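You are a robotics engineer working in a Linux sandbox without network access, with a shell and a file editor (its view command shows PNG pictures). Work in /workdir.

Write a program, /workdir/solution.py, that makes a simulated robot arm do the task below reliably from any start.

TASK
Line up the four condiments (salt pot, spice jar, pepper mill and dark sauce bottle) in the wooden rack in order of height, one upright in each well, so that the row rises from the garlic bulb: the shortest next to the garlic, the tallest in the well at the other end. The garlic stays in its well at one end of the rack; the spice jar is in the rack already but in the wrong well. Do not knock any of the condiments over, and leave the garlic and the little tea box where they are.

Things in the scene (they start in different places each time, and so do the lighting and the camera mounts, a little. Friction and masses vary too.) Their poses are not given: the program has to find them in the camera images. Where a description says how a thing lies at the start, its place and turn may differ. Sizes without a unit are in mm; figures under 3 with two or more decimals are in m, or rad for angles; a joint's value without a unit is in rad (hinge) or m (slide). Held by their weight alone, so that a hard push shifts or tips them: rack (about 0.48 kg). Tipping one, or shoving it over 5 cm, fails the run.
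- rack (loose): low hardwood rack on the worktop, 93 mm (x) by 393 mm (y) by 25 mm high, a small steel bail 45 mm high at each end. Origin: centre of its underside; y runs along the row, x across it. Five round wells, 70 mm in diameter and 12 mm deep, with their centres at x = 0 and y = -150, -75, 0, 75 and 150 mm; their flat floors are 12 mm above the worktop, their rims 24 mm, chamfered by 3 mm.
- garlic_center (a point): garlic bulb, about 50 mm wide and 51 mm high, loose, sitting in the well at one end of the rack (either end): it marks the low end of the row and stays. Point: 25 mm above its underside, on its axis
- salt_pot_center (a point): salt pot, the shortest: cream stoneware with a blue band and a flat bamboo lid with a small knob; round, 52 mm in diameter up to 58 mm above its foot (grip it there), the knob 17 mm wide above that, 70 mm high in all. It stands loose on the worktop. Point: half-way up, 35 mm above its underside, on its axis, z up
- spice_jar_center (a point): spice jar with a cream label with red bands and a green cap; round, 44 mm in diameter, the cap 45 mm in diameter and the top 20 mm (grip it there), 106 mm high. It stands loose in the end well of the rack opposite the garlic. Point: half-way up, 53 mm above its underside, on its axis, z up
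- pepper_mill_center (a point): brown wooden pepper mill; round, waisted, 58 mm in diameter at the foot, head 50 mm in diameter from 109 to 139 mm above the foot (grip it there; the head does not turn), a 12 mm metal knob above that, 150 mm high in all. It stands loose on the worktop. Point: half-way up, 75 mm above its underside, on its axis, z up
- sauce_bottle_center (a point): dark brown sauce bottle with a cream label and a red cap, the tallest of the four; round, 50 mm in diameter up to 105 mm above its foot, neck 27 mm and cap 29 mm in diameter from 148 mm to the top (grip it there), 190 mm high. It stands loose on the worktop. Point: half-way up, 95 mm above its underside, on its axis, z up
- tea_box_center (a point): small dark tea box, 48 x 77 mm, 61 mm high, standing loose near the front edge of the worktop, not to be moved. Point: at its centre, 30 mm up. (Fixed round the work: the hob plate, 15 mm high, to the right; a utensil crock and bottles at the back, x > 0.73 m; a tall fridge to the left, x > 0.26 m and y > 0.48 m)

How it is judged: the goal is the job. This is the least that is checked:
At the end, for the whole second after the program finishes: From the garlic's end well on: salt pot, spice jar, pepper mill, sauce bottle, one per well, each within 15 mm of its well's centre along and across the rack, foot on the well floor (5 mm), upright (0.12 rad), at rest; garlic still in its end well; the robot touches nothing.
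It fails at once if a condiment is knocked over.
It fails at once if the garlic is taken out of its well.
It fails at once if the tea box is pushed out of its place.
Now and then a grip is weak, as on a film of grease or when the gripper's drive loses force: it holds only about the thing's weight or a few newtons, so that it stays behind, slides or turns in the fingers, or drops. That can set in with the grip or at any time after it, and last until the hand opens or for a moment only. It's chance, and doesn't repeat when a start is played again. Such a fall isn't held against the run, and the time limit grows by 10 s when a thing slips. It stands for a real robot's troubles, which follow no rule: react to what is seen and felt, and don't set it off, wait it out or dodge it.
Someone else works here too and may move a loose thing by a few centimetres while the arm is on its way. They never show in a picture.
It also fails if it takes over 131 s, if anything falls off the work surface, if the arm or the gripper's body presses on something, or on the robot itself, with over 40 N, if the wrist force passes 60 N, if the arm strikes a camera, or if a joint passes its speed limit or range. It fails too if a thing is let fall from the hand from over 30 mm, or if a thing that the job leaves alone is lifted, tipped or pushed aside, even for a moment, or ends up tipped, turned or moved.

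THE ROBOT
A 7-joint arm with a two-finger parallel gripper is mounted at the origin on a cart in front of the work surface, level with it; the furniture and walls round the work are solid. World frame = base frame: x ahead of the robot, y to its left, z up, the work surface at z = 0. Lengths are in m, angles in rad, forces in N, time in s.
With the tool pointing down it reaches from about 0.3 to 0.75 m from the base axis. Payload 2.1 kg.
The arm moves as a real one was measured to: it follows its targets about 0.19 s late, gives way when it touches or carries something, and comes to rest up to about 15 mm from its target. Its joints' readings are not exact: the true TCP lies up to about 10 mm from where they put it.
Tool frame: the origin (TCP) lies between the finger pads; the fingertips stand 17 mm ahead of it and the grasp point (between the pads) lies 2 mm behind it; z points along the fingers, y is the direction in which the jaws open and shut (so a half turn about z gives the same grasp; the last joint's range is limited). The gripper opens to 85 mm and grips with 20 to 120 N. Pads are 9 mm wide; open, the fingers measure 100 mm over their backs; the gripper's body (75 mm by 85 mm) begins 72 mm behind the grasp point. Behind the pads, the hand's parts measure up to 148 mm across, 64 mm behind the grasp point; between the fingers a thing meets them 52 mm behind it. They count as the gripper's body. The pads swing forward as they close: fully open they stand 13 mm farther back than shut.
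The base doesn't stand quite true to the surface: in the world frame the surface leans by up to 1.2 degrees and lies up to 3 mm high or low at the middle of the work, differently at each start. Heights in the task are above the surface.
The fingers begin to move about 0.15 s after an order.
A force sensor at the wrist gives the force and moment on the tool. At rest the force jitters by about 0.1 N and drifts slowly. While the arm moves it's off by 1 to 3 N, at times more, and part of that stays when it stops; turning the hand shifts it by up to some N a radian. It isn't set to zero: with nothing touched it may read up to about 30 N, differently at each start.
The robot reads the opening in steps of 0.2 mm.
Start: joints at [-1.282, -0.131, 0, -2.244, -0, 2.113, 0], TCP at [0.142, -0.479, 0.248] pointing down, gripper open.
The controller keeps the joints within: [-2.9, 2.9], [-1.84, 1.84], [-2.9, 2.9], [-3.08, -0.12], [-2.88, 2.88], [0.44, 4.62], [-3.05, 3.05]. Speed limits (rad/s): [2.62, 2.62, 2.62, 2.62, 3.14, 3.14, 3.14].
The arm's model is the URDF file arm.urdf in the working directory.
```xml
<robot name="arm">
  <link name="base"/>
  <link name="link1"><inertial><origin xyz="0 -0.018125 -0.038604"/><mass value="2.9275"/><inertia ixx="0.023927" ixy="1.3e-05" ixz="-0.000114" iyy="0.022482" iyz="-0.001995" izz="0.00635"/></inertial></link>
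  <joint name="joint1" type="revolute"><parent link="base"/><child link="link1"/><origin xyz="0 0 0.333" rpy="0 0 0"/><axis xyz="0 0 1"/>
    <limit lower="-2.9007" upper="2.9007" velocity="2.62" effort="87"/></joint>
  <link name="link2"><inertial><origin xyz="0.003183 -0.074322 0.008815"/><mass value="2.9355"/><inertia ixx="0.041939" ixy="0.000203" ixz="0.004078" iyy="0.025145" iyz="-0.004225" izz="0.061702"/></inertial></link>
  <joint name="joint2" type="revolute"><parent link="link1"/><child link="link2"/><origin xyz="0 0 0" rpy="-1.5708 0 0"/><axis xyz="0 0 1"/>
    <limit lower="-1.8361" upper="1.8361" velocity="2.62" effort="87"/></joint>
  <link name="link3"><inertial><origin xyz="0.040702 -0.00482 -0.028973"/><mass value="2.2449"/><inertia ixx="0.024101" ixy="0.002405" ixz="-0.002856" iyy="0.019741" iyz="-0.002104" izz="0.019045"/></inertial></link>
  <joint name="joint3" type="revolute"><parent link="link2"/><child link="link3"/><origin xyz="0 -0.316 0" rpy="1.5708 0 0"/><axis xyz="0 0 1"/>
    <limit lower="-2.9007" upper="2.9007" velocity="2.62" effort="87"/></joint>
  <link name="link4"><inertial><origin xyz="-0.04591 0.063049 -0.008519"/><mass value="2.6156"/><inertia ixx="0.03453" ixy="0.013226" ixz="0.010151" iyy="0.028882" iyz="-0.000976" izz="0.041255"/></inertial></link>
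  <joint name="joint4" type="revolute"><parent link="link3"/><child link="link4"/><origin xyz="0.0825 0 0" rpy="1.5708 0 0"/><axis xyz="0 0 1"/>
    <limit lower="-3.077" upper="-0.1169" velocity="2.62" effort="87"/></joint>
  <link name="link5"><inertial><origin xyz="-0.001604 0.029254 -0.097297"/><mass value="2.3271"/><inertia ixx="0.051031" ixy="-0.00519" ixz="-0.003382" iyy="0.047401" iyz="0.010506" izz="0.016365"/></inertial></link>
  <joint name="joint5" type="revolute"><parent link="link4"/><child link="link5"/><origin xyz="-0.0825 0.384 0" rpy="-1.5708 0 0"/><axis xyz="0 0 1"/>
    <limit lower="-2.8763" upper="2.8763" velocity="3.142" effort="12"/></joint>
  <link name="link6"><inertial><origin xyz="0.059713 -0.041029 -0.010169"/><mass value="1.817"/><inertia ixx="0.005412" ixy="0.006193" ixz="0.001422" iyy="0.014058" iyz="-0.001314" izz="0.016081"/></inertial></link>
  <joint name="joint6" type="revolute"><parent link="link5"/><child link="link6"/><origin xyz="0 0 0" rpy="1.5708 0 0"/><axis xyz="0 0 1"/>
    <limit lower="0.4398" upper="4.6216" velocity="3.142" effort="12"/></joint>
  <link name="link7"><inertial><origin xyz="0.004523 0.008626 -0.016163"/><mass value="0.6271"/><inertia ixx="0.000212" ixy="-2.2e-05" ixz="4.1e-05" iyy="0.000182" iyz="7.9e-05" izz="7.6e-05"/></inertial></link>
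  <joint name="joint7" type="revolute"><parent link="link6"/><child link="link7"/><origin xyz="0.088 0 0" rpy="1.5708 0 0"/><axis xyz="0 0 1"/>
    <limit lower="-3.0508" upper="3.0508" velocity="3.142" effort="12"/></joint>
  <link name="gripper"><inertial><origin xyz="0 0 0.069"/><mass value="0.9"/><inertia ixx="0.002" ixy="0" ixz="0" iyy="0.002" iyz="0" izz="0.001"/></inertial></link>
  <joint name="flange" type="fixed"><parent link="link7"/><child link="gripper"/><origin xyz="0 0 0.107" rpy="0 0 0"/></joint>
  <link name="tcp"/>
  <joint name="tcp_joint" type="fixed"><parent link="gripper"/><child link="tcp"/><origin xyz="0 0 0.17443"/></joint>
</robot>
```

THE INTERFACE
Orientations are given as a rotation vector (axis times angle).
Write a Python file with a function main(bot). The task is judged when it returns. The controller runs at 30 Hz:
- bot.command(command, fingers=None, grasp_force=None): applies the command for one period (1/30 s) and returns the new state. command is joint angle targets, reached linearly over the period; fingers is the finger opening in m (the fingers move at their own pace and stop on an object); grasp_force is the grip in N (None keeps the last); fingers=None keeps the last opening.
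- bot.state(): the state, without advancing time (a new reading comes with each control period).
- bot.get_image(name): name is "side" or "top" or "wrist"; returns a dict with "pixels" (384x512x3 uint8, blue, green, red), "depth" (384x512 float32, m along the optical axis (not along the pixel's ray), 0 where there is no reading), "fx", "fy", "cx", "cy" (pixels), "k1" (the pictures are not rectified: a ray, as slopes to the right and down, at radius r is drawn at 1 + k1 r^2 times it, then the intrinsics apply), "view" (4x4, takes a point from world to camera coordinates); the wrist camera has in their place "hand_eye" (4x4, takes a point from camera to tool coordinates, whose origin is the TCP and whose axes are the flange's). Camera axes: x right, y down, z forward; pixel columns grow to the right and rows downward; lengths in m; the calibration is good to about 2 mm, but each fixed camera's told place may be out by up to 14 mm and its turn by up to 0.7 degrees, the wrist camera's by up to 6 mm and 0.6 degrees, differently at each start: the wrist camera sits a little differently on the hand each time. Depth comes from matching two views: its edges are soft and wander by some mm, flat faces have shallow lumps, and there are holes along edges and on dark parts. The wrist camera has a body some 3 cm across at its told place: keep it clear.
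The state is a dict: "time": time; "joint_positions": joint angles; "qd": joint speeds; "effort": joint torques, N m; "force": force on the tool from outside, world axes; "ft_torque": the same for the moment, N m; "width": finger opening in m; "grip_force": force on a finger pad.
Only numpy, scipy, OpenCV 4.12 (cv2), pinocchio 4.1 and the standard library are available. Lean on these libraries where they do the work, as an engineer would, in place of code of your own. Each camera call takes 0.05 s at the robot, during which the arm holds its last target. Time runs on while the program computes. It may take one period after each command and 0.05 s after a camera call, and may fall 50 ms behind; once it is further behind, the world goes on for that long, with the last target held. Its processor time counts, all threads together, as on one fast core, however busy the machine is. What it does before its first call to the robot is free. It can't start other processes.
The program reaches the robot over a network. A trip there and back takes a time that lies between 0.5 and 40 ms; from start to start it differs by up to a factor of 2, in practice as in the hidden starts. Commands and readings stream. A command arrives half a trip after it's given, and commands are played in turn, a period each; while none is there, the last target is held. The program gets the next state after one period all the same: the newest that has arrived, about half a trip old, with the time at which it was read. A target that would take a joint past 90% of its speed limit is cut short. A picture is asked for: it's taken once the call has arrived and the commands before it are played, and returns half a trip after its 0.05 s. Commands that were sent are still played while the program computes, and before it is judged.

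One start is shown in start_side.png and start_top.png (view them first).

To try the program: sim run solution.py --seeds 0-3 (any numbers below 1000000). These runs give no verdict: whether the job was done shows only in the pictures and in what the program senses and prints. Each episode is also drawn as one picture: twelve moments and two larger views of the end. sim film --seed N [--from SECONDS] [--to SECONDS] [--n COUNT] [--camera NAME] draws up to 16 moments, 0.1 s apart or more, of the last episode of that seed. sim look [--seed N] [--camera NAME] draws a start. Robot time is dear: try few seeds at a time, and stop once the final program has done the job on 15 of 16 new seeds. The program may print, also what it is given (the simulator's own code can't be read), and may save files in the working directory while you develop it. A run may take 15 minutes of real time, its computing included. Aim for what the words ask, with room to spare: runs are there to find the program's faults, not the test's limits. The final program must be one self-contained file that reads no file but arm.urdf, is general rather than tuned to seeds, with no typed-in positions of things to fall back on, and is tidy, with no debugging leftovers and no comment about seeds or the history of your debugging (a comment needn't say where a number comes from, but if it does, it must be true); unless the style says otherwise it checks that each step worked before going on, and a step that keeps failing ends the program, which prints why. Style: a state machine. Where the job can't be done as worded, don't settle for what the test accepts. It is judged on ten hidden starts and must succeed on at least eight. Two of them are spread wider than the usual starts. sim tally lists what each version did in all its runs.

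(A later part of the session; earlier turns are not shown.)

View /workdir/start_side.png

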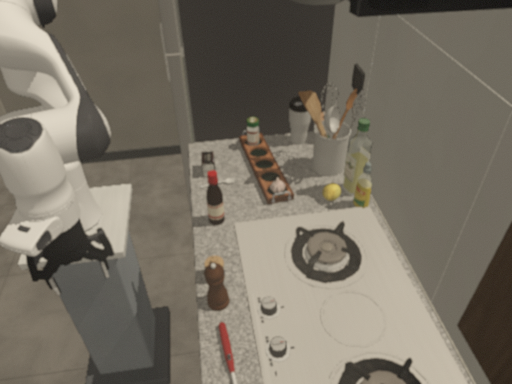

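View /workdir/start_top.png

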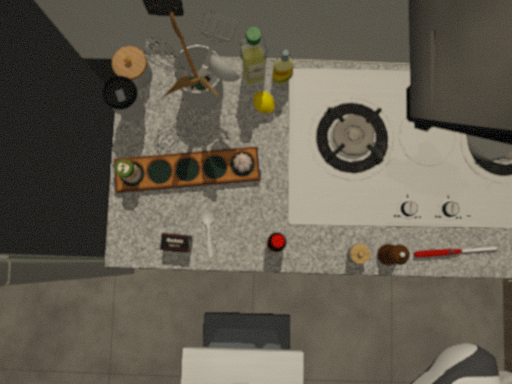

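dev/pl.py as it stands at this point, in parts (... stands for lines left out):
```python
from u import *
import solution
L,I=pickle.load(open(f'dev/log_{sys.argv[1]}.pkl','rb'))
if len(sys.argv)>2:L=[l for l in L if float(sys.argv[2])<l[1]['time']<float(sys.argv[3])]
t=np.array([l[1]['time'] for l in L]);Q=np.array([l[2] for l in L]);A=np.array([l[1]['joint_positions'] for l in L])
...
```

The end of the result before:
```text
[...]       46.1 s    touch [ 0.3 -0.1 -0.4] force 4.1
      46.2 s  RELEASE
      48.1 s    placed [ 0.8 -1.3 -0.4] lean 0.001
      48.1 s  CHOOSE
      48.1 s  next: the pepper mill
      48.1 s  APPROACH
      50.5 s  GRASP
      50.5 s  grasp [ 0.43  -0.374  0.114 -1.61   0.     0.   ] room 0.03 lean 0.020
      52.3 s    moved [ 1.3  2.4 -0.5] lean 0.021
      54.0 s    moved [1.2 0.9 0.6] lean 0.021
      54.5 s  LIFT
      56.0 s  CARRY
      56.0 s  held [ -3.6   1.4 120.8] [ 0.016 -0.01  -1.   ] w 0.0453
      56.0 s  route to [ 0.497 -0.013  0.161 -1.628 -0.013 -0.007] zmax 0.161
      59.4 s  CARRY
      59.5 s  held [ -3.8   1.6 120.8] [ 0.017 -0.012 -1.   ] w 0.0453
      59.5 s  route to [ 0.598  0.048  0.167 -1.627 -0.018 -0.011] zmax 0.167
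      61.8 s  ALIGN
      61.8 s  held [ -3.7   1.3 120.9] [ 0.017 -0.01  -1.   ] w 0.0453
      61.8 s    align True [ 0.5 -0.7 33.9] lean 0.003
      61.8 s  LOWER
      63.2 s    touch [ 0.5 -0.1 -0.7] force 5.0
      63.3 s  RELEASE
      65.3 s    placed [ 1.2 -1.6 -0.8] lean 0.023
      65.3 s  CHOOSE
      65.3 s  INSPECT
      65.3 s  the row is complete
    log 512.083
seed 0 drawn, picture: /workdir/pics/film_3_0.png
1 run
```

```bash
cd /workdir; python dev/pl.py 512.083 0 35; cat > dev/ims.py <<'E'
from u import *
import solution
L,I=pickle.load(open(f'dev/log_{sys.argv[1]}.pkl','rb'))
a,b=float(sys.argv[2]),float(sys.argv[3]);o=[]
for i,x in enumerate(I):
    if a<=x['state']['time']<=b:
        p=x['im']['pixels'].copy();cv2.putText(p,f"{i} t={x['state']['time']:.1f}",(5,20),0,.7,(0,255,255),2);o.append(p)
o=o[:16]
while len(o)%4:o.append(o[0]*0)
cv2.imwrite('dev/m.png',np.vstack([np.hstack(o[i:i+4]) for i in range(0,len(o),4)]))
E
python dev/ims.py 512.083 26 70
```

View /workdir/pics/film_3_0.png

View /workdir/dev/m2.png

View /workdir/dev/m.png

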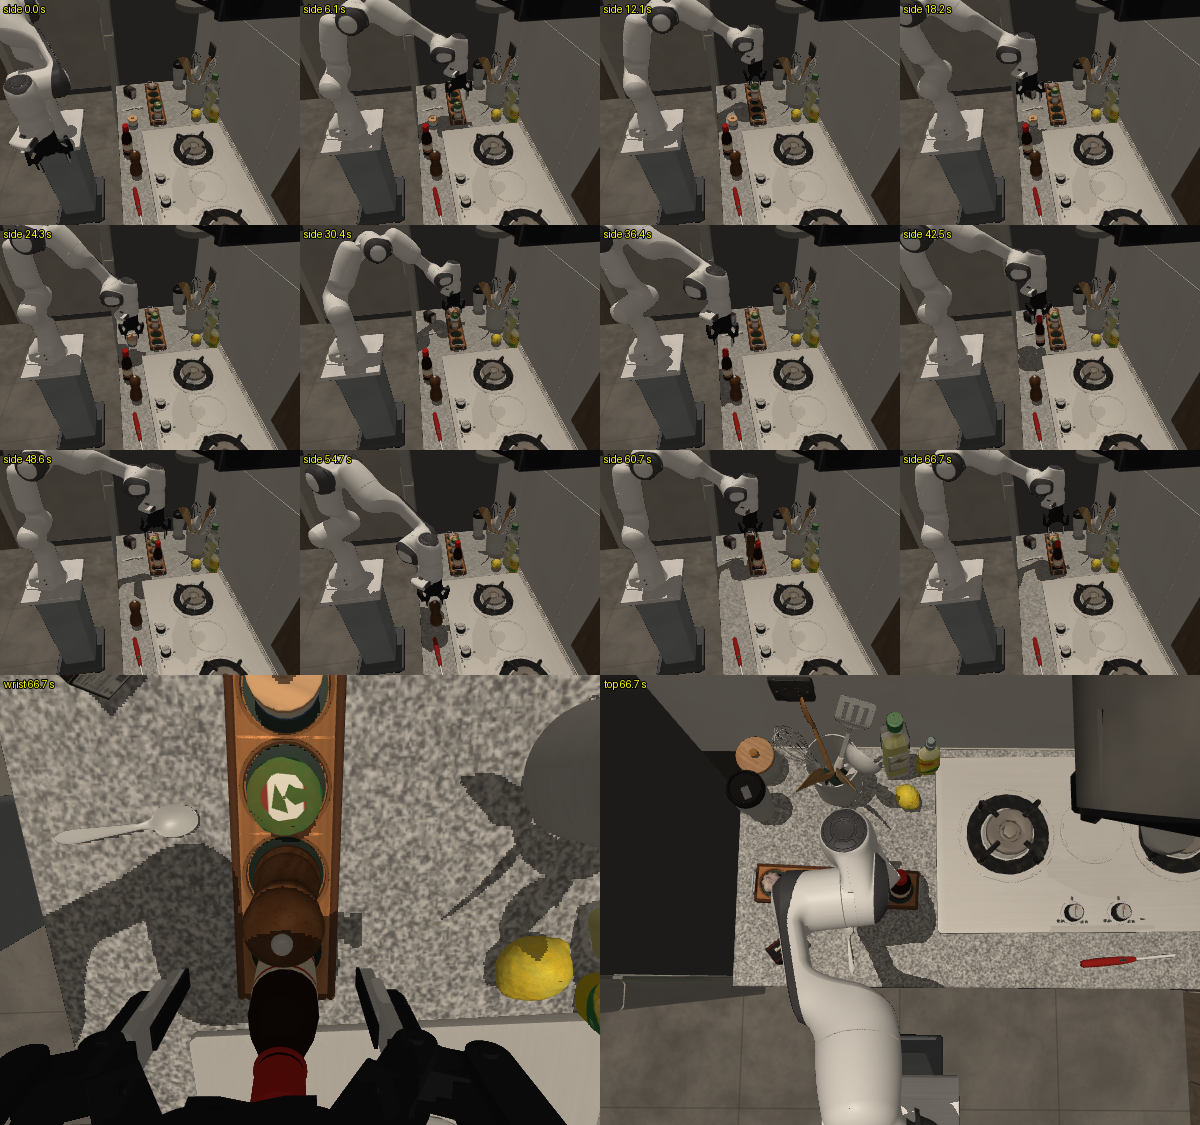

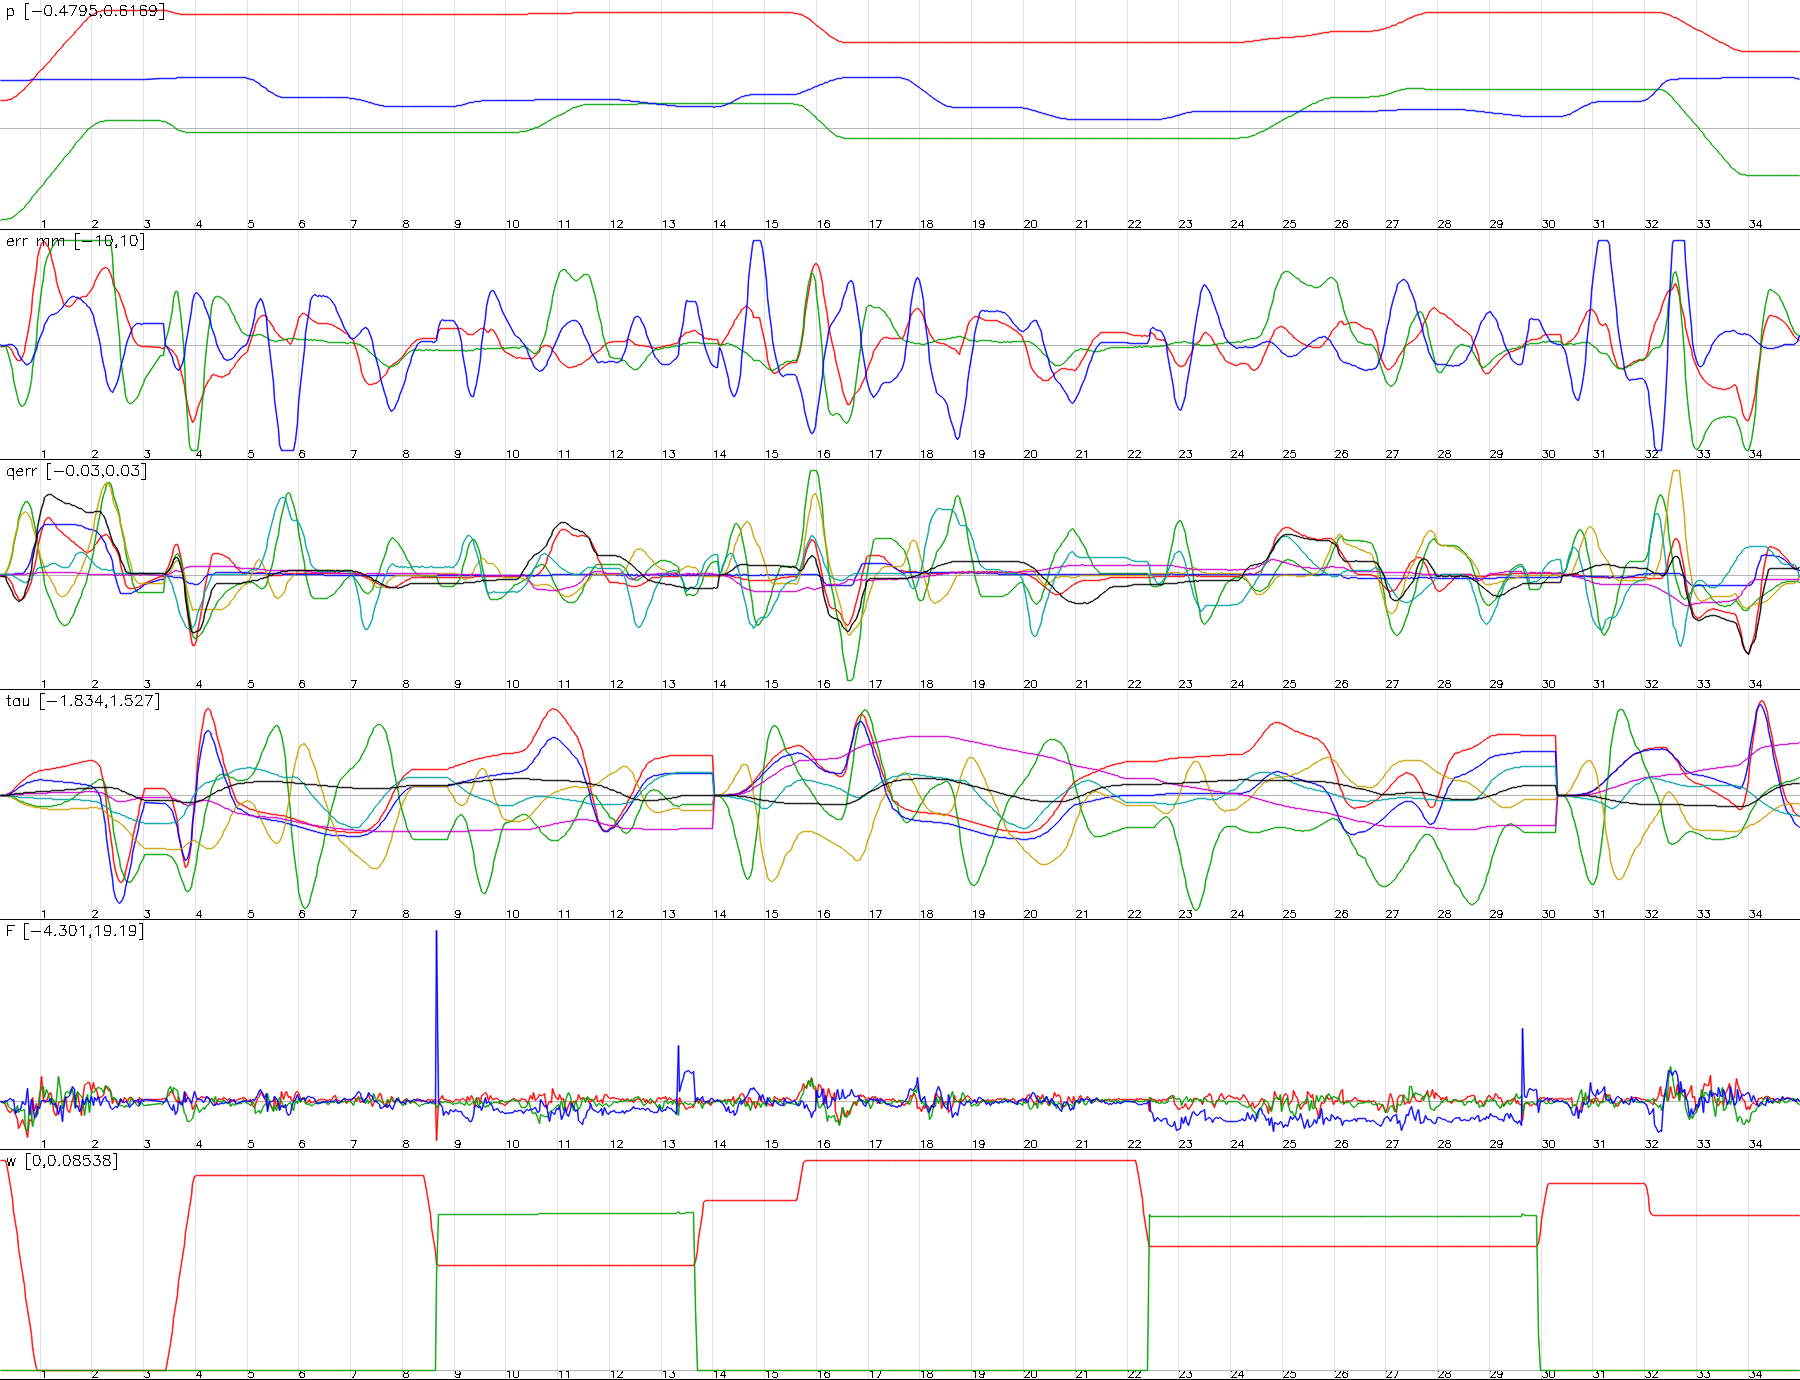

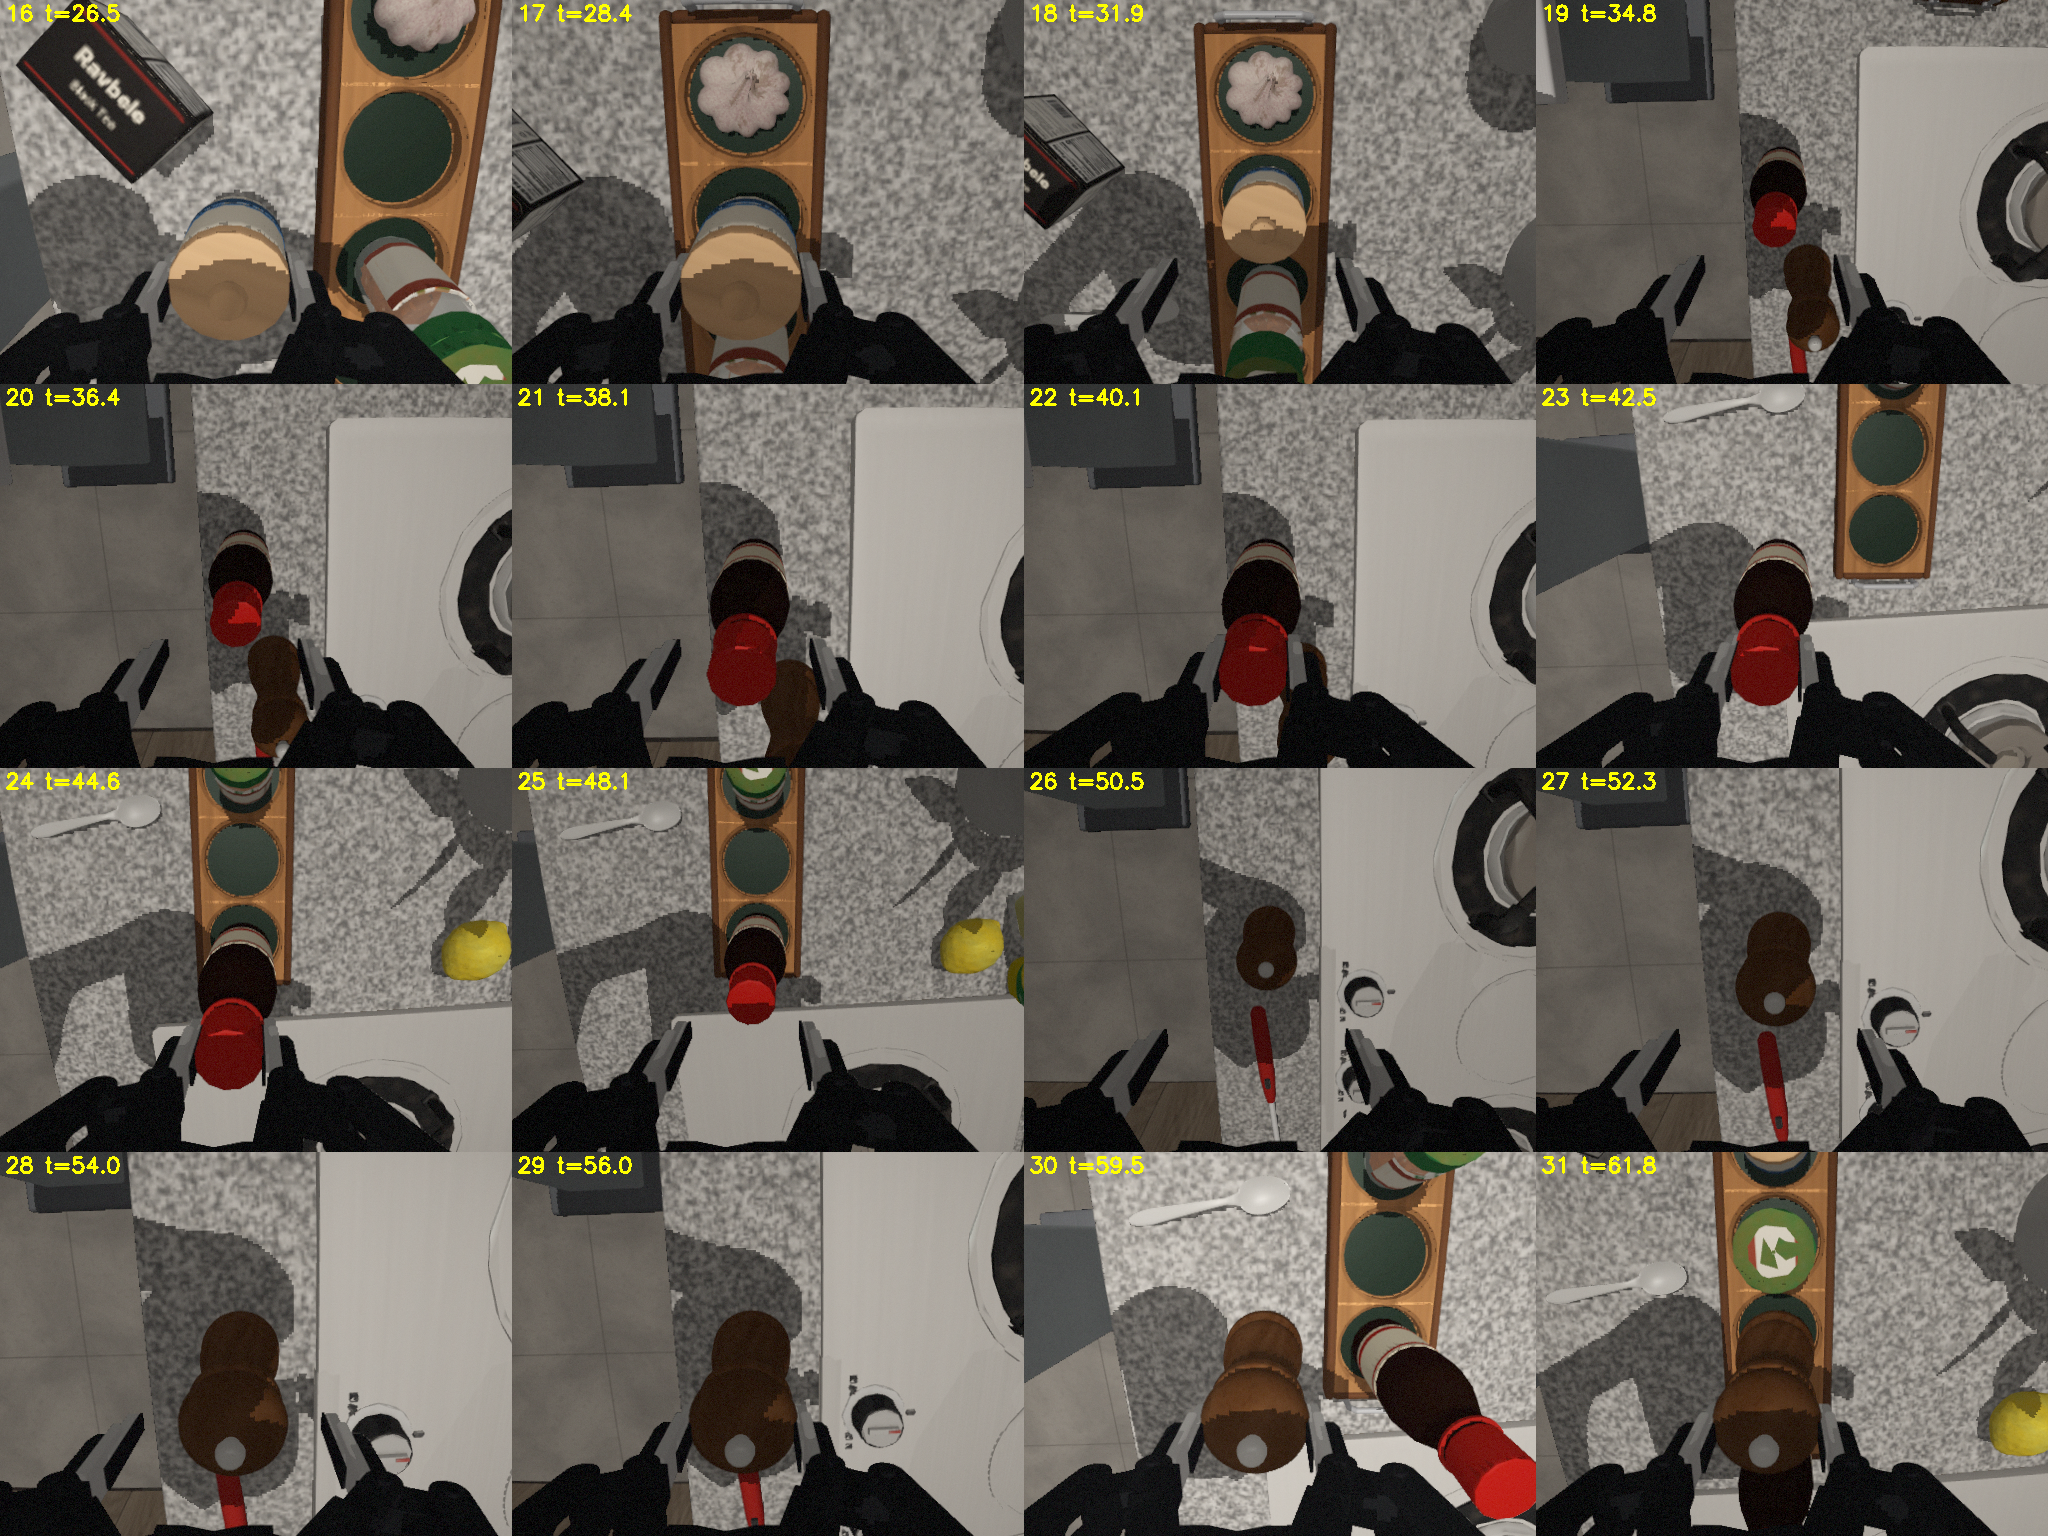

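```bash
cd /workdir; cat > dev/ed.py <<'E'
s=open('/workdir/solution.py').read()
def R(a,b):
    global s
    assert s.count(a)==1,(s.count(a),a)
    s=s.replace(a,b)
def B(a,b,new):
    global s
    assert s.count(a)==1,a
    i=s.index(a);j=s.index(b,i);s=s[:i]+new+s[j:]
def W():open('/workdir/solution.py','w').write(s)
E
python - <<'E'
exec(open('dev/ed.py').read())
R("    DELAY = 3\n","    ROTOR_INERTIA = np.diag([0.2, 0.2, 0.2, 0.2, 0.04, 0.04, 0.04])\n    DELAY = 2\n")
R("""        push = self.torque + damping @ speed + self.FRICTION * np.tanh(speed / 0.015 + error / 0.003)
""","""        acceleration = np.clip((joints - 2 * self.wanted[-1] + self.wanted[-2]) / DT ** 2, -4.0, 4.0)
        inertia = pin.crba(self.model, self.data, joints) + self.ROTOR_INERTIA
        push = (self.torque + inertia @ acceleration + damping @ speed
                + self.FRICTION * np.tanh(speed / 0.015 + error / 0.003))
""")
R("< 2e-5:","< 2e-6:")
R("    RECOVER = auto()\n","    RECOVER = auto()\n    BACK_OFF = auto()\n")
R("        self.place_yaw = 0.0\n","        self.well = self.spot = None\n        self.place_yaw = 0.0\n")
B("    def track_held(","    def in_place(",'''    def track_held(self, view):
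        """Measure how the thing sits in the fingers; False if it is no longer there."""
        thing, tool = self.thing, self.arm.tool()
        last = self.held.moved(tool)
        guesses = [last] + [Stance(last.at(-slide), last.axis) for slide in (0.015, 0.03)]
        pivot = -self.held.foot @ self.held.axis
        for turn in (-0.2, 0.2, -0.45, 0.45):
            axis = pin.exp3(turn * tool[:3, 1]) @ last.axis
            guesses.append(Stance(last.at(pivot) - pivot * axis, axis))
        stance = fit_stance(view, thing, guesses, self.rack)
        thing.stance = stance or last
        if stance is None or self.arm.width < 0.004:
            return False
        self.held = stance.moved(np.linalg.inv(tool))
        self.say(f"held {np.round(self.held.foot * 1000, 1)} {np.round(self.held.axis, 3)} w {self.arm.width:.4f} {self.arm.state['grip_force']:.1f}")
        return True

    def still_held(self, view):
        """Whether the thing sits in the fingers as it did when last seen."""
        before = self.held
        return self.track_held(view) and np.linalg.norm(self.held.foot - before.foot) < 0.006

    def slipping(self):
        """A test for the grip giving way: the fingers moving or losing their force."""
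        width, force = self.arm.width, self.arm.state["grip_force"]
        return lambda: abs(self.arm.width - width) > 0.002 or self.arm.state["grip_force"] < 0.5 * force

''')
R("    def others(self):",'''    def destination(self):
        """Where the foot of the held thing is to go: a well, or a free spot after a slip."""
        return self.spot if self.well is None else self.rack.well(self.well)

    def well_is_free(self, well, thing):
        return all(np.linalg.norm((other.stance.at(other.radius) - self.rack.well(well))[:2]) > 0.05
                   for other in self.things if other is not thing)

    def choose_resting_place(self):
        """Send the held thing to the nearest free well or level spot."""
        thing = self.thing
        here = thing.stance.foot[:2]
        heights = cv2.medianBlur(self.obstacles(thing).heights, 3)
        footprint = disc((thing.radius + 0.008) / MAP_CELL)
        high, low = Terrain(cv2.dilate(heights, footprint)), Terrain(cv2.erode(heights, footprint))
        spots = here + np.mgrid[-24:25, -24:25].reshape(2, -1).T * MAP_CELL
        spots = spots[(high.at(spots) - low.at(spots) < 0.007) & (high.at(spots) < 0.022)
                      & (Terrain(heights).grown(0.055).at(spots) < 0.055)
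                      & ~self.rack.covers(spots, thing.radius + 0.008)
                      & (spots[:, 0] > self.front_edge + thing.radius)]
        options = [(np.linalg.norm(self.rack.well(well)[:2] - here) - 0.02 * (well == thing.well), well, None)
                   for well in range(1, 5) if self.well_is_free(well, thing)]
        if len(spots):
            spot = spots[np.linalg.norm(spots - here, axis=1).argmin()]
            options.append((np.linalg.norm(spot - here), None, np.r_[spot, low.at(spot)]))
        _, self.well, self.spot = min(options, key=lambda option: option[0])

    def others(self):''')
R("`lift` above the floor of its well","`lift` above its destination")
R("shifted(pose, self.rack.well(self.thing.well) + lift","shifted(pose, self.destination() + lift")
B("        def well_is_free(thing):","        def effort","")
R("if well_is_free(thing)]","if self.well_is_free(thing.well, thing)]")
R('''                    self.say("the hand touched something")
                    return State.RECOVER
                if not self.track(self.look(), thing):
                    return State.RECOVER''','''                    self.say("the hand touched something")
                    return State.BACK_OFF
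                if not self.track(self.look(), thing):
                    return State.BACK_OFF''')
B("        return State.RECOVER if self.grip_lost() else State.LIFT","    def search(",'''        self.well = thing.well
        if abs(arm.width - thing.grip_width) > 0.009 or arm.state["grip_force"] < 0.5 * GRIP_FORCE:
            self.say(f"the grip is not sound {arm.width} {arm.state['grip_force']}")
            return State.RELEASE
        return State.LIFT

    def lift(self):
        arm = self.arm
        rise = max(CARRY_HEIGHT - self.thing.stance.foot[2], 0.02)
        if not arm.move(shifted(arm.pose, rise * UP), speed=0.08, stop=self.slipping(), settle=0.003):
            return State.RECOVER
        return State.CARRY

    def carry(self):
        """Carry the thing to just short of its well, look again, then go on to above the well."""
        arm = self.arm
        view = self.look()
        if not self.still_held(view):
            return State.RECOVER
        if np.linalg.norm(self.destination()[:2] - arm.pose[:2]) < 0.2:
            self.track_rack(view)
        self.choose_place_yaw()
        route = self.plan_carry(self.placing_pose(self.place_yaw, CARRY_HEIGHT - WELL_FLOOR))
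        left = np.linalg.norm(route[:, :2] - route[-1, :2], axis=1)
        far = left[0] > 0.18
        if far:
            route = route[left > 0.10]
        self.say(f"route to {np.round(route[-1], 3)} zmax {route[:, 2].max():.3f}")
        if not arm.move(*route, speed=0.15, turn_rate=1.0, ramp=0.4, stop=self.slipping(), settle=0.003):
            return State.RECOVER
        return State.CARRY if far else State.ALIGN

    def align(self):
        """Bring the thing upright over its destination."""
        arm, thing = self.arm, self.thing
        for _ in range(5):
            view = self.look()
            if not self.track_held(view):
                return State.RECOVER
            seen = self.well is not None and self.track_rack(view)
            error = thing.stance.foot - self.destination()
            self.say(f"  align {seen} {np.round(error * 1000, 1)} lean {thing.stance.lean:.3f}")
            if np.linalg.norm(error[:2]) < (0.008 if self.well is None else 0.003) and thing.stance.lean < 0.04:
                break
            goal = self.placing_pose(self.place_yaw, WELL_RIM - WELL_FLOOR + 0.008)
            here = arm.pose
            clear = max(goal[2], here[2] + max(WELL_RIM + 0.008 - thing.stance.foot[2], 0.0))
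            if not arm.move(at_height(here, clear), at_height(goal, clear), goal,
                            speed=0.06, turn_rate=0.4, stop=self.slipping()):
                return State.RECOVER
        return State.LOWER

    def lower(self):
        """Go down until the thing rests, and make sure of that before letting go."""
        arm, thing = self.arm, self.thing
        rest, slipping = arm.force[2], self.slipping()
        goal = self.placing_pose(self.place_yaw, 0.0)
        arm.move(at_height(goal, min(arm.pose[2], goal[2] + 0.018)), shifted(goal, -0.010 * UP), speed=0.03,
                 ramp=0.2, stop=lambda: arm.force[2] - rest > 3.5 or slipping())
        self.say(f"  touch {np.round((arm.tool()[:3, 3] - goal[:3]) * 1000, 1)} force {arm.force[2] - rest:.1f}")
        arm.hold(0.1)
        if not self.track_held(self.look()):
            return State.RELEASE
        if thing.stance.foot[2] - self.destination()[2] < 0.007 and thing.stance.lean < 0.12:
            return State.RELEASE
        self.say(f"the {thing.name} is not seated")
        self.count_try()
        arm.rebase()
        arm.move(shifted(arm.pose, 0.010 * UP), speed=0.05)
        return State.ALIGN

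    def release(self):
        arm, thing = self.arm, self.thing
        arm.set_fingers(min(MAX_OPENING, thing.grip_width + 0.024))
        arm.rebase()
        arm.torque[:] = 0.0
        arm.move(at_height(arm.pose, max(arm.pose[2], thing.stance.at(thing.height)[2] + FINGERTIP + 0.03)),
                 speed=0.15, settle=0.004)
        view = self.look()
        self.track_rack(view)
        if not self.track(view, thing):
            return State.SEARCH
        self.say(f"  placed {np.round((thing.stance.foot - self.rack.well(thing.well)) * 1000, 1)} lean {thing.stance.lean:.3f}")
        return State.CHOOSE

    def recover(self):
        """After a slip: set the thing down if it is still in the fingers, else leave it and look."""
        arm = self.arm
        arm.move(settle=0.003)
        if not self.track_held(self.look()):
            self.say(f"the {self.thing.name} has slipped out of the fingers")
            return State.BACK_OFF
        self.say(f"the {self.thing.name} has slipped in the fingers")
        self.choose_resting_place()
        self.say(f"resting place {self.well} {self.spot}")
        self.place_yaw = arm.pose[3]
        return State.ALIGN

    def back_off(self):
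        arm = self.arm
        if arm.width > 0.004:
            arm.set_fingers(self.opening_for(self.thing))
        arm.rebase()
        arm.move(at_height(arm.pose, max(arm.pose[2], TRAVEL_HEIGHT)), speed=0.2, settle=0.004)
        return State.SEARCH

    def search(self):
        self.arm.set_fingers(MAX_OPENING)
        if self.track(self.look(), self.thing):
            return State.CHOOSE
        self.picture("top")
        raise Abort(f"the {self.thing.name} is lost")

''')
s=s.replace('''    def search(self):
        raise Abort(f"the {self.thing.name} is lost")

''','')
B("        self.thing.tries += 1",'        self.say(f"next',"        self.count_try()\n")
R("    # ---- seeing",'''    def count_try(self):
        self.thing.tries += 1
        if self.thing.tries > MAX_TRIES:
            raise Abort(f"the {self.thing.name} is not in its well after {MAX_TRIES} tries")

    # ---- seeing''')
W()
E
sim run dev/rec.py --seeds 1-4 > dev/out.txt; grep -vE "s  (GRASP|CHOOSE|LIFT|CARRY|ALIGN|LOWER|RELEASE|APPROACH|route)" dev/out.txt
```

```text
seed 1: ran (63.88 s, 0.95 s of it while the program computed)
  peaks (forces smoothed over 0.04 s; joint_speed as a share of its limit): {'wrist_N': 7.5, 'joint_speed': 0.47}
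  printed:
       0.0 s  SURVEY
       0.0 s  CALIBRATE
       3.0 s  offsets [[2.9, 3.0, -1.8], [3.0, 2.9, -2.2], [2.9, 2.8, -1.4]]
       3.3 s  shift [-6.58061716e-03 -1.65734998e-02  3.69672221e-05]
       3.3 s  next: the spice jar
       4.7 s  grasp [ 0.707 -0.01   0.104 -1.265  0.     0.   ] room 0.025 lean 0.018
       6.8 s    moved [-1.3  2.9 -0.2] lean 0.020
       8.8 s    moved [-0.4  0.9  0.2] lean 0.021
      10.4 s  held [-3.   0.7 94.1] [ 0.02  -0.004 -1.   ] w 0.0426 63.4
      12.8 s  held [-3.   0.5 94.2] [ 0.019 -0.001 -1.   ] w 0.0426 63.5
      12.8 s    align True [ 0.4  2.8 30.6] lean 0.005
      14.0 s    touch [ 0.8 -0.  -0.4] force 3.5
      14.2 s  held [-3.5  0.4 94.1] [ 0.025 -0.002 -1.   ] w 0.0426 63.9
      15.7 s    placed [ 1.6 -0.4 -0.4] lean 0.024
      15.7 s  next: the pepper mill
      17.0 s  grasp [ 0.521  0.02   0.12  -1.15   0.     0.   ] room 0.03 lean 0.020
      18.4 s    moved [-0.2  1.6 -0.1] lean 0.016
      20.7 s    moved [-0.7  1.2 -0. ] lean 0.010
      22.4 s  held [  0.2   1.9 120.4] [-0.012 -0.015 -1.   ] w 0.0450 61.5
      24.4 s  held [  0.2   2.  120.4] [-0.012 -0.015 -1.   ] w 0.0450 61.5
      24.4 s    align False [ 1.7  0.3 34.5] lean 0.003
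      25.9 s    touch [ 0.6  0.2 -1.5] force 3.9
      26.1 s  held [ -0.3   2.  120.4] [-0.006 -0.014 -1.   ] w 0.0450 62.1
      27.7 s    placed [ 1.3 -1.  -0.7] lean 0.017
      27.7 s  next: the salt pot
      30.0 s  grasp [ 0.422 -0.209  0.038 -1.265  0.     0.   ] room 0.03 lean 0.012
      31.9 s    moved [ 0.2  4.5 -0.6] lean 0.004
      34.1 s    moved [-0.2  1.4 -0.3] lean 0.010
      35.8 s  held [-2.7  0.8 40.7] [ 0.005 -0.01  -1.   ] w 0.0501 62.4
      38.9 s  held [-2.7  0.8 40.9] [ 0.007 -0.01  -1.   ] w 0.0501 62.4
      42.4 s  held [-2.7  0.5 40.8] [ 0.006 -0.009 -1.   ] w 0.0501 62.4
      42.4 s    align True [ 0.5  0.3 35. ] lean 0.001
      43.8 s    touch [1.4 0.2 0.6] force 3.5
      44.0 s  held [-2.6  0.7 40.9] [ 0.003 -0.009 -1.   ] w 0.0501 62.7
      45.6 s    placed [ 2.3 -1.1  0.5] lean 0.012
      45.6 s  next: the sauce bottle
      48.8 s  grasp [ 0.423 -0.399  0.163  1.955  0.     0.   ] room 0.03 lean 0.017
      50.3 s    moved [-0.2  0.6  0.3] lean 0.012
      52.4 s    moved [ 0.6  1.  -0.3] lean 0.013
      54.1 s  held [  2.1  -1.1 168. ] [-0.006  0.008 -1.   ] w 0.0270 59.3
      57.7 s  held [  2.   -1.7 168. ] [-0.006  0.011 -1.   ] w 0.0270 59.2
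      59.4 s  held [  2.   -0.9 168.1] [-0.005  0.005 -1.   ] w 0.0270 59.2
      59.4 s    align False [ 1.7 -0.2 31.9] lean 0.005
      60.8 s    touch [ 1.   0.4 -1.7] force 3.9
      60.9 s  held [  2.5  -1.2 168.1] [-0.009  0.008 -1.   ] w 0.0270 59.6
      62.5 s    placed [ 1.6 -0.6 -1.9] lean 0.007
      62.5 s  INSPECT
      62.5 s  the row is complete
    log 512.083
seed 2: ran (60.13 s, 1.12 s of it while the program computed)
  peaks (forces smoothed over 0.04 s; joint_speed as a share of its limit): {'wrist_N': 7.87, 'joint_speed': 0.43}; upsets: ['salt_pot was moved 19 mm at 31.8 s']
  printed:
       0.0 s  SURVEY
       0.0 s  CALIBRATE
       2.7 s  offsets [[5.0, -2.3, 0.5], [5.1, -2.1, 0.6], [5.1, -2.3, 0.6]]
       2.9 s  shift [0.01125139 0.01202492 0.00011024]
       2.9 s  next: the spice jar
       3.8 s  grasp [ 0.636 -0.023  0.105 -1.61   0.     0.   ] room 0.03 lean 0.016
       5.7 s    moved [-1.9  2.6  0.2] lean 0.027
       7.4 s    moved [-0.3  0.6  0.1] lean 0.027
       9.0 s  held [-3.7  0.6 93.8] [ 0.028  0.    -1.   ] w 0.0426 63.7
      11.1 s  held [-3.5  0.4 93.8] [ 0.026  0.001 -1.   ] w 0.0426 63.7
      11.1 s    align True [-0.5  2.5 31.9] lean 0.001
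      12.5 s    touch [1.  0.3 0.2] force 3.7
      12.6 s  held [-4.2  0.3 93.7] [ 0.036  0.004 -0.999] w 0.0426 64.3
      14.2 s    placed [ 2.4  0.  -0.2] lean 0.034
      14.2 s  next: the pepper mill
      15.6 s  grasp [ 0.437  0.012  0.123 -1.61   0.     0.   ] room 0.03 lean 0.015
      17.4 s    moved [-0.9  1.6 -0. ] lean 0.018
      19.7 s    moved [-0.8  0.9  0.1] lean 0.019
      21.4 s  held [ -1.7   0.3 120.1] [ 0.006  0.005 -1.   ] w 0.0447 62.7
      22.9 s  held [ -1.7   0.3 120.2] [ 0.005  0.004 -1.   ] w 0.0447 62.7
      24.5 s  held [ -1.6   0.5 120.2] [ 0.004  0.003 -1.   ] w 0.0447 62.7
      24.5 s    align True [ 1.8  1.8 35.4] lean 0.005
      26.0 s    touch [0.5 0.3 0. ] force 4.1
      26.1 s  held [ -1.8   0.3 120.1] [ 0.006  0.004 -1.   ] w 0.0447 63.3
      27.8 s    placed [ 2.4 -0.3 -0.2] lean 0.023
      27.8 s  next: the sauce bottle
      29.5 s  grasp [ 0.425 -0.158  0.169 -1.61   0.     0.   ] room 0.03 lean 0.009
      31.1 s    moved [-0.9  1.  -0.3] lean 0.005
      33.1 s    moved [-0.2  0.8  0.3] lean 0.004
      34.6 s  held [ -1.7  -0.3 170.3] [ 0.003  0.006 -1.   ] w 0.0269 60.4
      37.0 s  held [-1.600e+00 -1.000e-01  1.704e+02] [ 0.002  0.004 -1.   ] w 0.0269 60.5
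      38.6 s  held [ -1.7  -1.  170.3] [ 0.003  0.012 -1.   ] w 0.0269 60.5
      38.6 s    align True [ 2.1 -0.2 33.6] lean 0.007
      40.0 s    touch [ 0.6 -0.2  0.4] force 3.6
      40.2 s  held [-1.800e+00 -1.000e-01  1.703e+02] [ 0.004  0.005 -1.   ] w 0.0269 61.3
      41.8 s    placed [ 1.1 -1.9  0.4] lean 0.003
      41.8 s  next: the salt pot
      43.5 s  grasp [ 0.423 -0.261  0.04  -2.07   0.     0.   ] room 0.03 lean 0.012
      45.7 s    moved [ 0.3  4.2 -0.1] lean 0.005
      47.9 s    moved [-0.6  1.2 -0. ] lean 0.006
      49.5 s  held [-0.6  1.2 40.4] [-0.003 -0.012 -1.   ] w 0.0501 62.4
      53.6 s  held [-0.6  1.1 40.5] [-0.002 -0.008 -1.   ] w 0.0501 62.4
      55.4 s  held [-0.6  0.9 40.5] [-0.002 -0.004 -1.   ] w 0.0501 62.4
      55.4 s    align True [ 0.8  1.  33.4] lean 0.003
      56.9 s    touch [ 1.6 -0.4  0.7] force 3.5
      57.0 s  held [-0.8  0.9 40.4] [-0.    -0.008 -1.   ] w 0.0501 62.9
      58.7 s    placed [ 2.8 -0.4  0.5] lean 0.014
      58.7 s  INSPECT
      58.7 s  the row is complete
    log 512.083
seed 3: ran (62.14 s, 0.95 s of it while the program computed)
  peaks (forces smoothed over 0.04 s; joint_speed as a share of its limit): {'wrist_N': 7.03, 'joint_speed': 0.46}; upsets: ['salt_pot was moved 25 mm at 1.1 s']
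  printed:
       0.0 s  SURVEY
       0.0 s  CALIBRATE
       2.6 s  offsets [[0.0, -1.4, -3.6], [0.2, -1.5, -2.1], [0.2, -1.4, -3.9]]
       2.9 s  shift [ 3.13143010e-02  1.62609375e-03 -5.67877656e-05]
       2.9 s  next: the spice jar
       3.8 s  grasp [ 0.658 -0.031  0.104 -1.38   0.     0.   ] room 0.03 lean 0.023
       5.9 s    moved [-1.3  2.9 -0.2] lean 0.023
       7.9 s    moved [-0.  1.  0.] lean 0.025
       9.5 s  held [-3.1  0.2 93.3] [ 0.022  0.001 -1.   ] w 0.0426 63.5
      11.6 s  held [-3.1  0.3 93.3] [ 0.022  0.    -1.   ] w 0.0426 63.6
      11.6 s    align True [-1.1  2.3 35.9] lean 0.002
      13.0 s    touch [ 0.7  0.2 -0.1] force 4.1
      13.2 s  held [-3.6  0.1 93.3] [ 0.026  0.004 -1.   ] w 0.0426 63.9
      14.7 s    placed [ 1.8 -0.7 -0.4] lean 0.026
      14.7 s  next: the sauce bottle
      16.3 s  grasp [ 0.444 -0.004  0.169 -1.38   0.     0.   ] room 0.03 lean 0.006
      17.6 s    moved [0.1 1.2 0. ] lean 0.002
      19.6 s    moved [-0.2  1.2 -0.2] lean 0.005
      21.2 s  held [ -2.4   1.  168.3] [ 0.006 -0.003 -1.   ] w 0.0270 59.5
      22.8 s  held [ -2.4   0.9 168.3] [ 0.005 -0.002 -1.   ] w 0.0270 59.4
      24.4 s  held [ -2.3   1.2 168.4] [ 0.005 -0.005 -1.   ] w 0.0270 59.4
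      24.4 s    align True [ 2.1  0.5 29.9] lean 0.003
      25.8 s    touch [ 0.6  0.2 -0.3] force 4.2
      25.9 s  held [ -2.5   1.4 168.4] [ 0.007 -0.005 -1.   ] w 0.0270 60.0
      27.5 s    placed [ 1.5 -0.5 -0.1] lean 0.002
      27.5 s  next: the pepper mill
      29.2 s  grasp [ 0.419 -0.304  0.115 -1.38   0.     0.   ] room 0.03 lean 0.027
      30.6 s    moved [0.9 1.9 0.1] lean 0.026
      32.9 s    moved [ 0.4  1.4 -0.2] lean 0.019
      34.6 s  held [ -0.5   1.8 120.7] [-0.014 -0.012 -1.   ] w 0.0450 61.4
      37.9 s  held [ -0.5   1.7 120.7] [-0.013 -0.01  -1.   ] w 0.0450 61.4
      39.6 s  held [ -0.5   1.9 120.8] [-0.014 -0.013 -1.   ] w 0.0450 61.4
      39.6 s    align True [ 1.6  2.  35.3] lean 0.003
      41.1 s    touch [ 0.8 -0.4 -0.6] force 4.2
      41.2 s  held [ -0.2   1.9 120.8] [-0.014 -0.012 -1.   ] w 0.0452 61.9
      42.9 s    placed [ 2.2 -1.6 -0.6] lean 0.017
      42.9 s  next: the salt pot
      45.5 s  grasp [ 0.414 -0.368  0.035 -0.92   0.     0.   ] room 0.03 lean 0.018
      47.7 s    moved [ 0.9  4.5 -0.1] lean 0.013
      49.8 s    moved [0.7 1.2 0.1] lean 0.011
      51.5 s  held [-1.3  0.9 40.4] [ 0.003 -0.012 -1.   ] w 0.0502 62.4
      55.8 s  held [-1.3  0.9 40.4] [ 0.004 -0.008 -1.   ] w 0.0501 62.4
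      57.6 s  held [-1.4  0.8 40.4] [ 0.006 -0.006 -1.   ] w 0.0501 62.4
      57.6 s    align True [ 1.8  0.3 32.6] lean 0.003
      58.9 s    touch [1.4 0.6 0.5] force 4.6
      59.0 s  held [-1.5  0.8 40.4] [ 0.01  -0.008 -1.   ] w 0.0502 62.8
      60.7 s    placed [2.  0.2 0.4] lean 0.007
      60.7 s  INSPECT
      60.7 s  the row is complete
    log 512.083
seed 4: stopped at 81.11 s: the program stopped with an error, or used up its computing time (81.11 s, 1.3 s of it while the program computed)
  peaks (forces smoothed over 0.04 s; joint_speed as a share of its limit): {'wrist_N': 6.4, 'joint_speed': 0.52}
  printed:
    Traceback (most recent call last):
      File "/workdir/dev/rec.py", line 22, in main
        pickle.dump((r.L,r.I),open(f'/workdir/dev/log_{k}.pkl','wb'))
        ~~~~~~~~~~~^^^^^^^^^^^^^^^^^^^^^^^^^^^^^^^^^^^^^^^^^^^^^^^^^^
    OSError: [Errno 27] File too large
       0.0 s  SURVEY
       0.0 s  CALIBRATE
       2.7 s  offsets [[-0.5, -1.1, 5.0], [-0.4, -1.0, 3.6], [-0.4, -1.2, 4.9]]
       3.0 s  shift [-6.21231506e-03 -1.26453367e-02  3.78209748e-06]
       3.0 s  next: the spice jar
       4.3 s  grasp [ 0.612 -0.022  0.104 -1.61   0.     0.   ] room 0.03 lean 0.019
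       6.0 s    moved [-0.6  2.6 -0.2] lean 0.023
       8.0 s    moved [-0.8  1.1 -0. ] lean 0.022
       8.7 s  RECOVER
       8.8 s  held [-3.2  0.1 94.1] [ 0.02   0.002 -1.   ] w 0.0440 21.4
       8.8 s  the spice jar has slipped in the fingers
       8.8 s  resting place 4 None
       8.9 s  held [-3.3  0.7 94.2] [ 0.021 -0.008 -1.   ] w 0.0440 21.4
       8.9 s    align True [ 0.6  5.3 -0.2] lean 0.022
      10.5 s  held [-3.1  0.3 94.2] [ 0.019 -0.001 -1.   ] w 0.0440 21.4
      10.5 s    align True [-0.3 -0.2 20.6] lean 0.008
      11.9 s    touch [ 0.8 -0.2 -5.5] force 3.7
      12.0 s  held [-4.8  0.3 88.1] [ 0.044 -0.    -0.999] w 0.0442 21.4
      13.6 s    placed [  -1.8 -149.1   -0.3] lean 0.021
      13.6 s  next: the spice jar
      14.5 s  grasp [ 0.613 -0.023  0.104 -1.61   0.     0.   ] room 0.03 lean 0.024
      16.4 s    moved [-0.8  3.1  0.3] lean 0.019
      18.5 s    moved [-0.3  1.   0.2] lean 0.023
      19.1 s  RECOVER
      19.3 s  held [-2.6  0.5 93.8] [ 0.018 -0.003 -1.   ] w 0.0442 19.4
      19.3 s  the spice jar has slipped in the fingers
      19.3 s  resting place 4 None
      19.4 s  held [-2.6  0.6 93.8] [ 0.018 -0.006 -1.   ] w 0.0442 19.4
      19.4 s    align True [2.2 4.7 1.2] lean 0.020
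      21.1 s  held [-2.5  0.4 93.8] [ 0.016 -0.001 -1.   ] w 0.0442 19.4
      21.1 s    align True [ 0.1  0.9 19.8] lean 0.003
      22.7 s    touch [-0.1  0.2 -9. ] force 3.1
      22.8 s  held [-4.3 -0.1 84.6] [ 0.039  0.003 -0.999] w 0.0444 19.4
      24.4 s    placed [  -2.8 -149.3   -0.3] lean 0.019
      24.4 s  next: the spice jar
      25.3 s  grasp [ 0.611 -0.023  0.104 -1.61   0.     0.   ] room 0.03 lean 0.022
      27.2 s    moved [-0.7  2.7  0.3] lean 0.017
      29.2 s    moved [-0.4  1.1  0.1] lean 0.022
      30.8 s  held [-3.   0.7 94. ] [ 0.021 -0.006 -1.   ] w 0.0426 63.2
      32.9 s  held [-2.6  0.4 94.1] [ 0.015 -0.003 -1.   ] w 0.0426 63.3
      32.9 s    align True [-0.3  2.3 27.7] lean 0.005
      34.2 s    touch [ 1.7 -0.4 -0.3] force 3.7
      34.3 s  held [-3.4  0.7 94. ] [ 0.026 -0.006 -1.   ] w 0.0426 64.0
      35.9 s    placed [ 3.1 -1.6 -0.4] lean 0.024
      35.9 s  next: the salt pot
      37.4 s  grasp [ 0.498  0.004  0.04  -0.69   0.     0.   ] room 0.03 lean 0.003
      39.4 s    moved [-1.8  4.3 -0.4] lean 0.006
      41.7 s    moved [-0.8  1.3 -0.1] lean 0.003
      43.3 s  held [-3.   0.  40.5] [ 0.009  0.004 -1.   ] w 0.0499 62.5
      45.1 s  held [-2.9  0.4 40.5] [ 0.008 -0.001 -1.   ] w 0.0499 62.3
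      47.1 s  held [-2.8  0.2 40.6] [ 0.006 -0.001 -1.   ] w 0.0499 62.3
      47.1 s    align True [ 1.5 -0.1 30.2] lean 0.004
      48.4 s    touch [ 1.2 -0.4  0.2] force 3.8
      48.6 s  held [-3.3  0.1 40.5] [ 0.017  0.002 -1.   ] w 0.0499 62.9
      50.2 s    placed [ 2.2 -1.3  0.3] lean 0.006
      50.2 s  next: the sauce bottle
      52.4 s  grasp [ 0.428 -0.174  0.166 -1.61   0.     0.   ] room 0.03 lean 0.010
      54.0 s    moved [-0.3  1.  -0.2] lean 0.007
      56.0 s    moved [0.1 1.1 0.2] lean 0.004
      57.6 s  held [ -0.7   0.7 168.1] [-0.004 -0.001 -1.   ] w 0.0270 59.5
      59.7 s  held [ -0.6   0.8 168.1] [-0.004 -0.002 -1.   ] w 0.0270 59.4
      61.4 s  held [ -0.6   1.  168.1] [-0.004 -0.003 -1.   ] w 0.0270 59.4
      61.4 s    align True [ 1.6  0.4 33.1] lean 0.002
      62.7 s    touch [-0.  0.  0.] force 7.1
      62.8 s  held [ -0.6   1.1 168.1] [-0.004 -0.004 -1.   ] w 0.0270 59.5
      64.4 s    placed [ 1.3 -1.6  0.1] lean 0.005
      64.4 s  next: the pepper mill
      66.6 s  grasp [ 0.424 -0.359  0.116 -1.61   0.     0.   ] room 0.03 lean 0.003
      68.5 s    moved [ 0.2  1.9 -0.2] lean 0.006
      70.7 s    moved [0.4 1.1 0.3] lean 0.010
      72.5 s  held [ -2.3  -0.7 120.1] [ 0.005  0.005 -1.   ] w 0.0448 61.7
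      76.2 s  held [ -2.3  -0.7 120.1] [ 0.004  0.004 -1.   ] w 0.0448 61.7
      78.0 s  held [ -2.   -0.8 120. ] [ 0.002  0.006 -1.   ] w 0.0448 61.7
      78.0 s    align True [ 2.6  0.7 34.1] lean 0.004
      79.3 s    touch [-0.  -0.4 -0.1] force 5.0
      79.5 s  held [ -3.   -0.5 120.1] [ 0.011  0.003 -1.   ] w 0.0448 62.0
      81.1 s    placed [ 1.6 -2.4 -0.5] lean 0.017
      81.1 s  INSPECT
      81.1 s  the row is complete
    log 512.083
seed 1 drawn, picture: /workdir/pics/film_7_1.png
seed 2 drawn, picture: /workdir/pics/film_7_2.png
seed 3 drawn, picture: /workdir/pics/film_7_3.png
seed 4 drawn, picture: /workdir/pics/film_7_4.png
4 run
```

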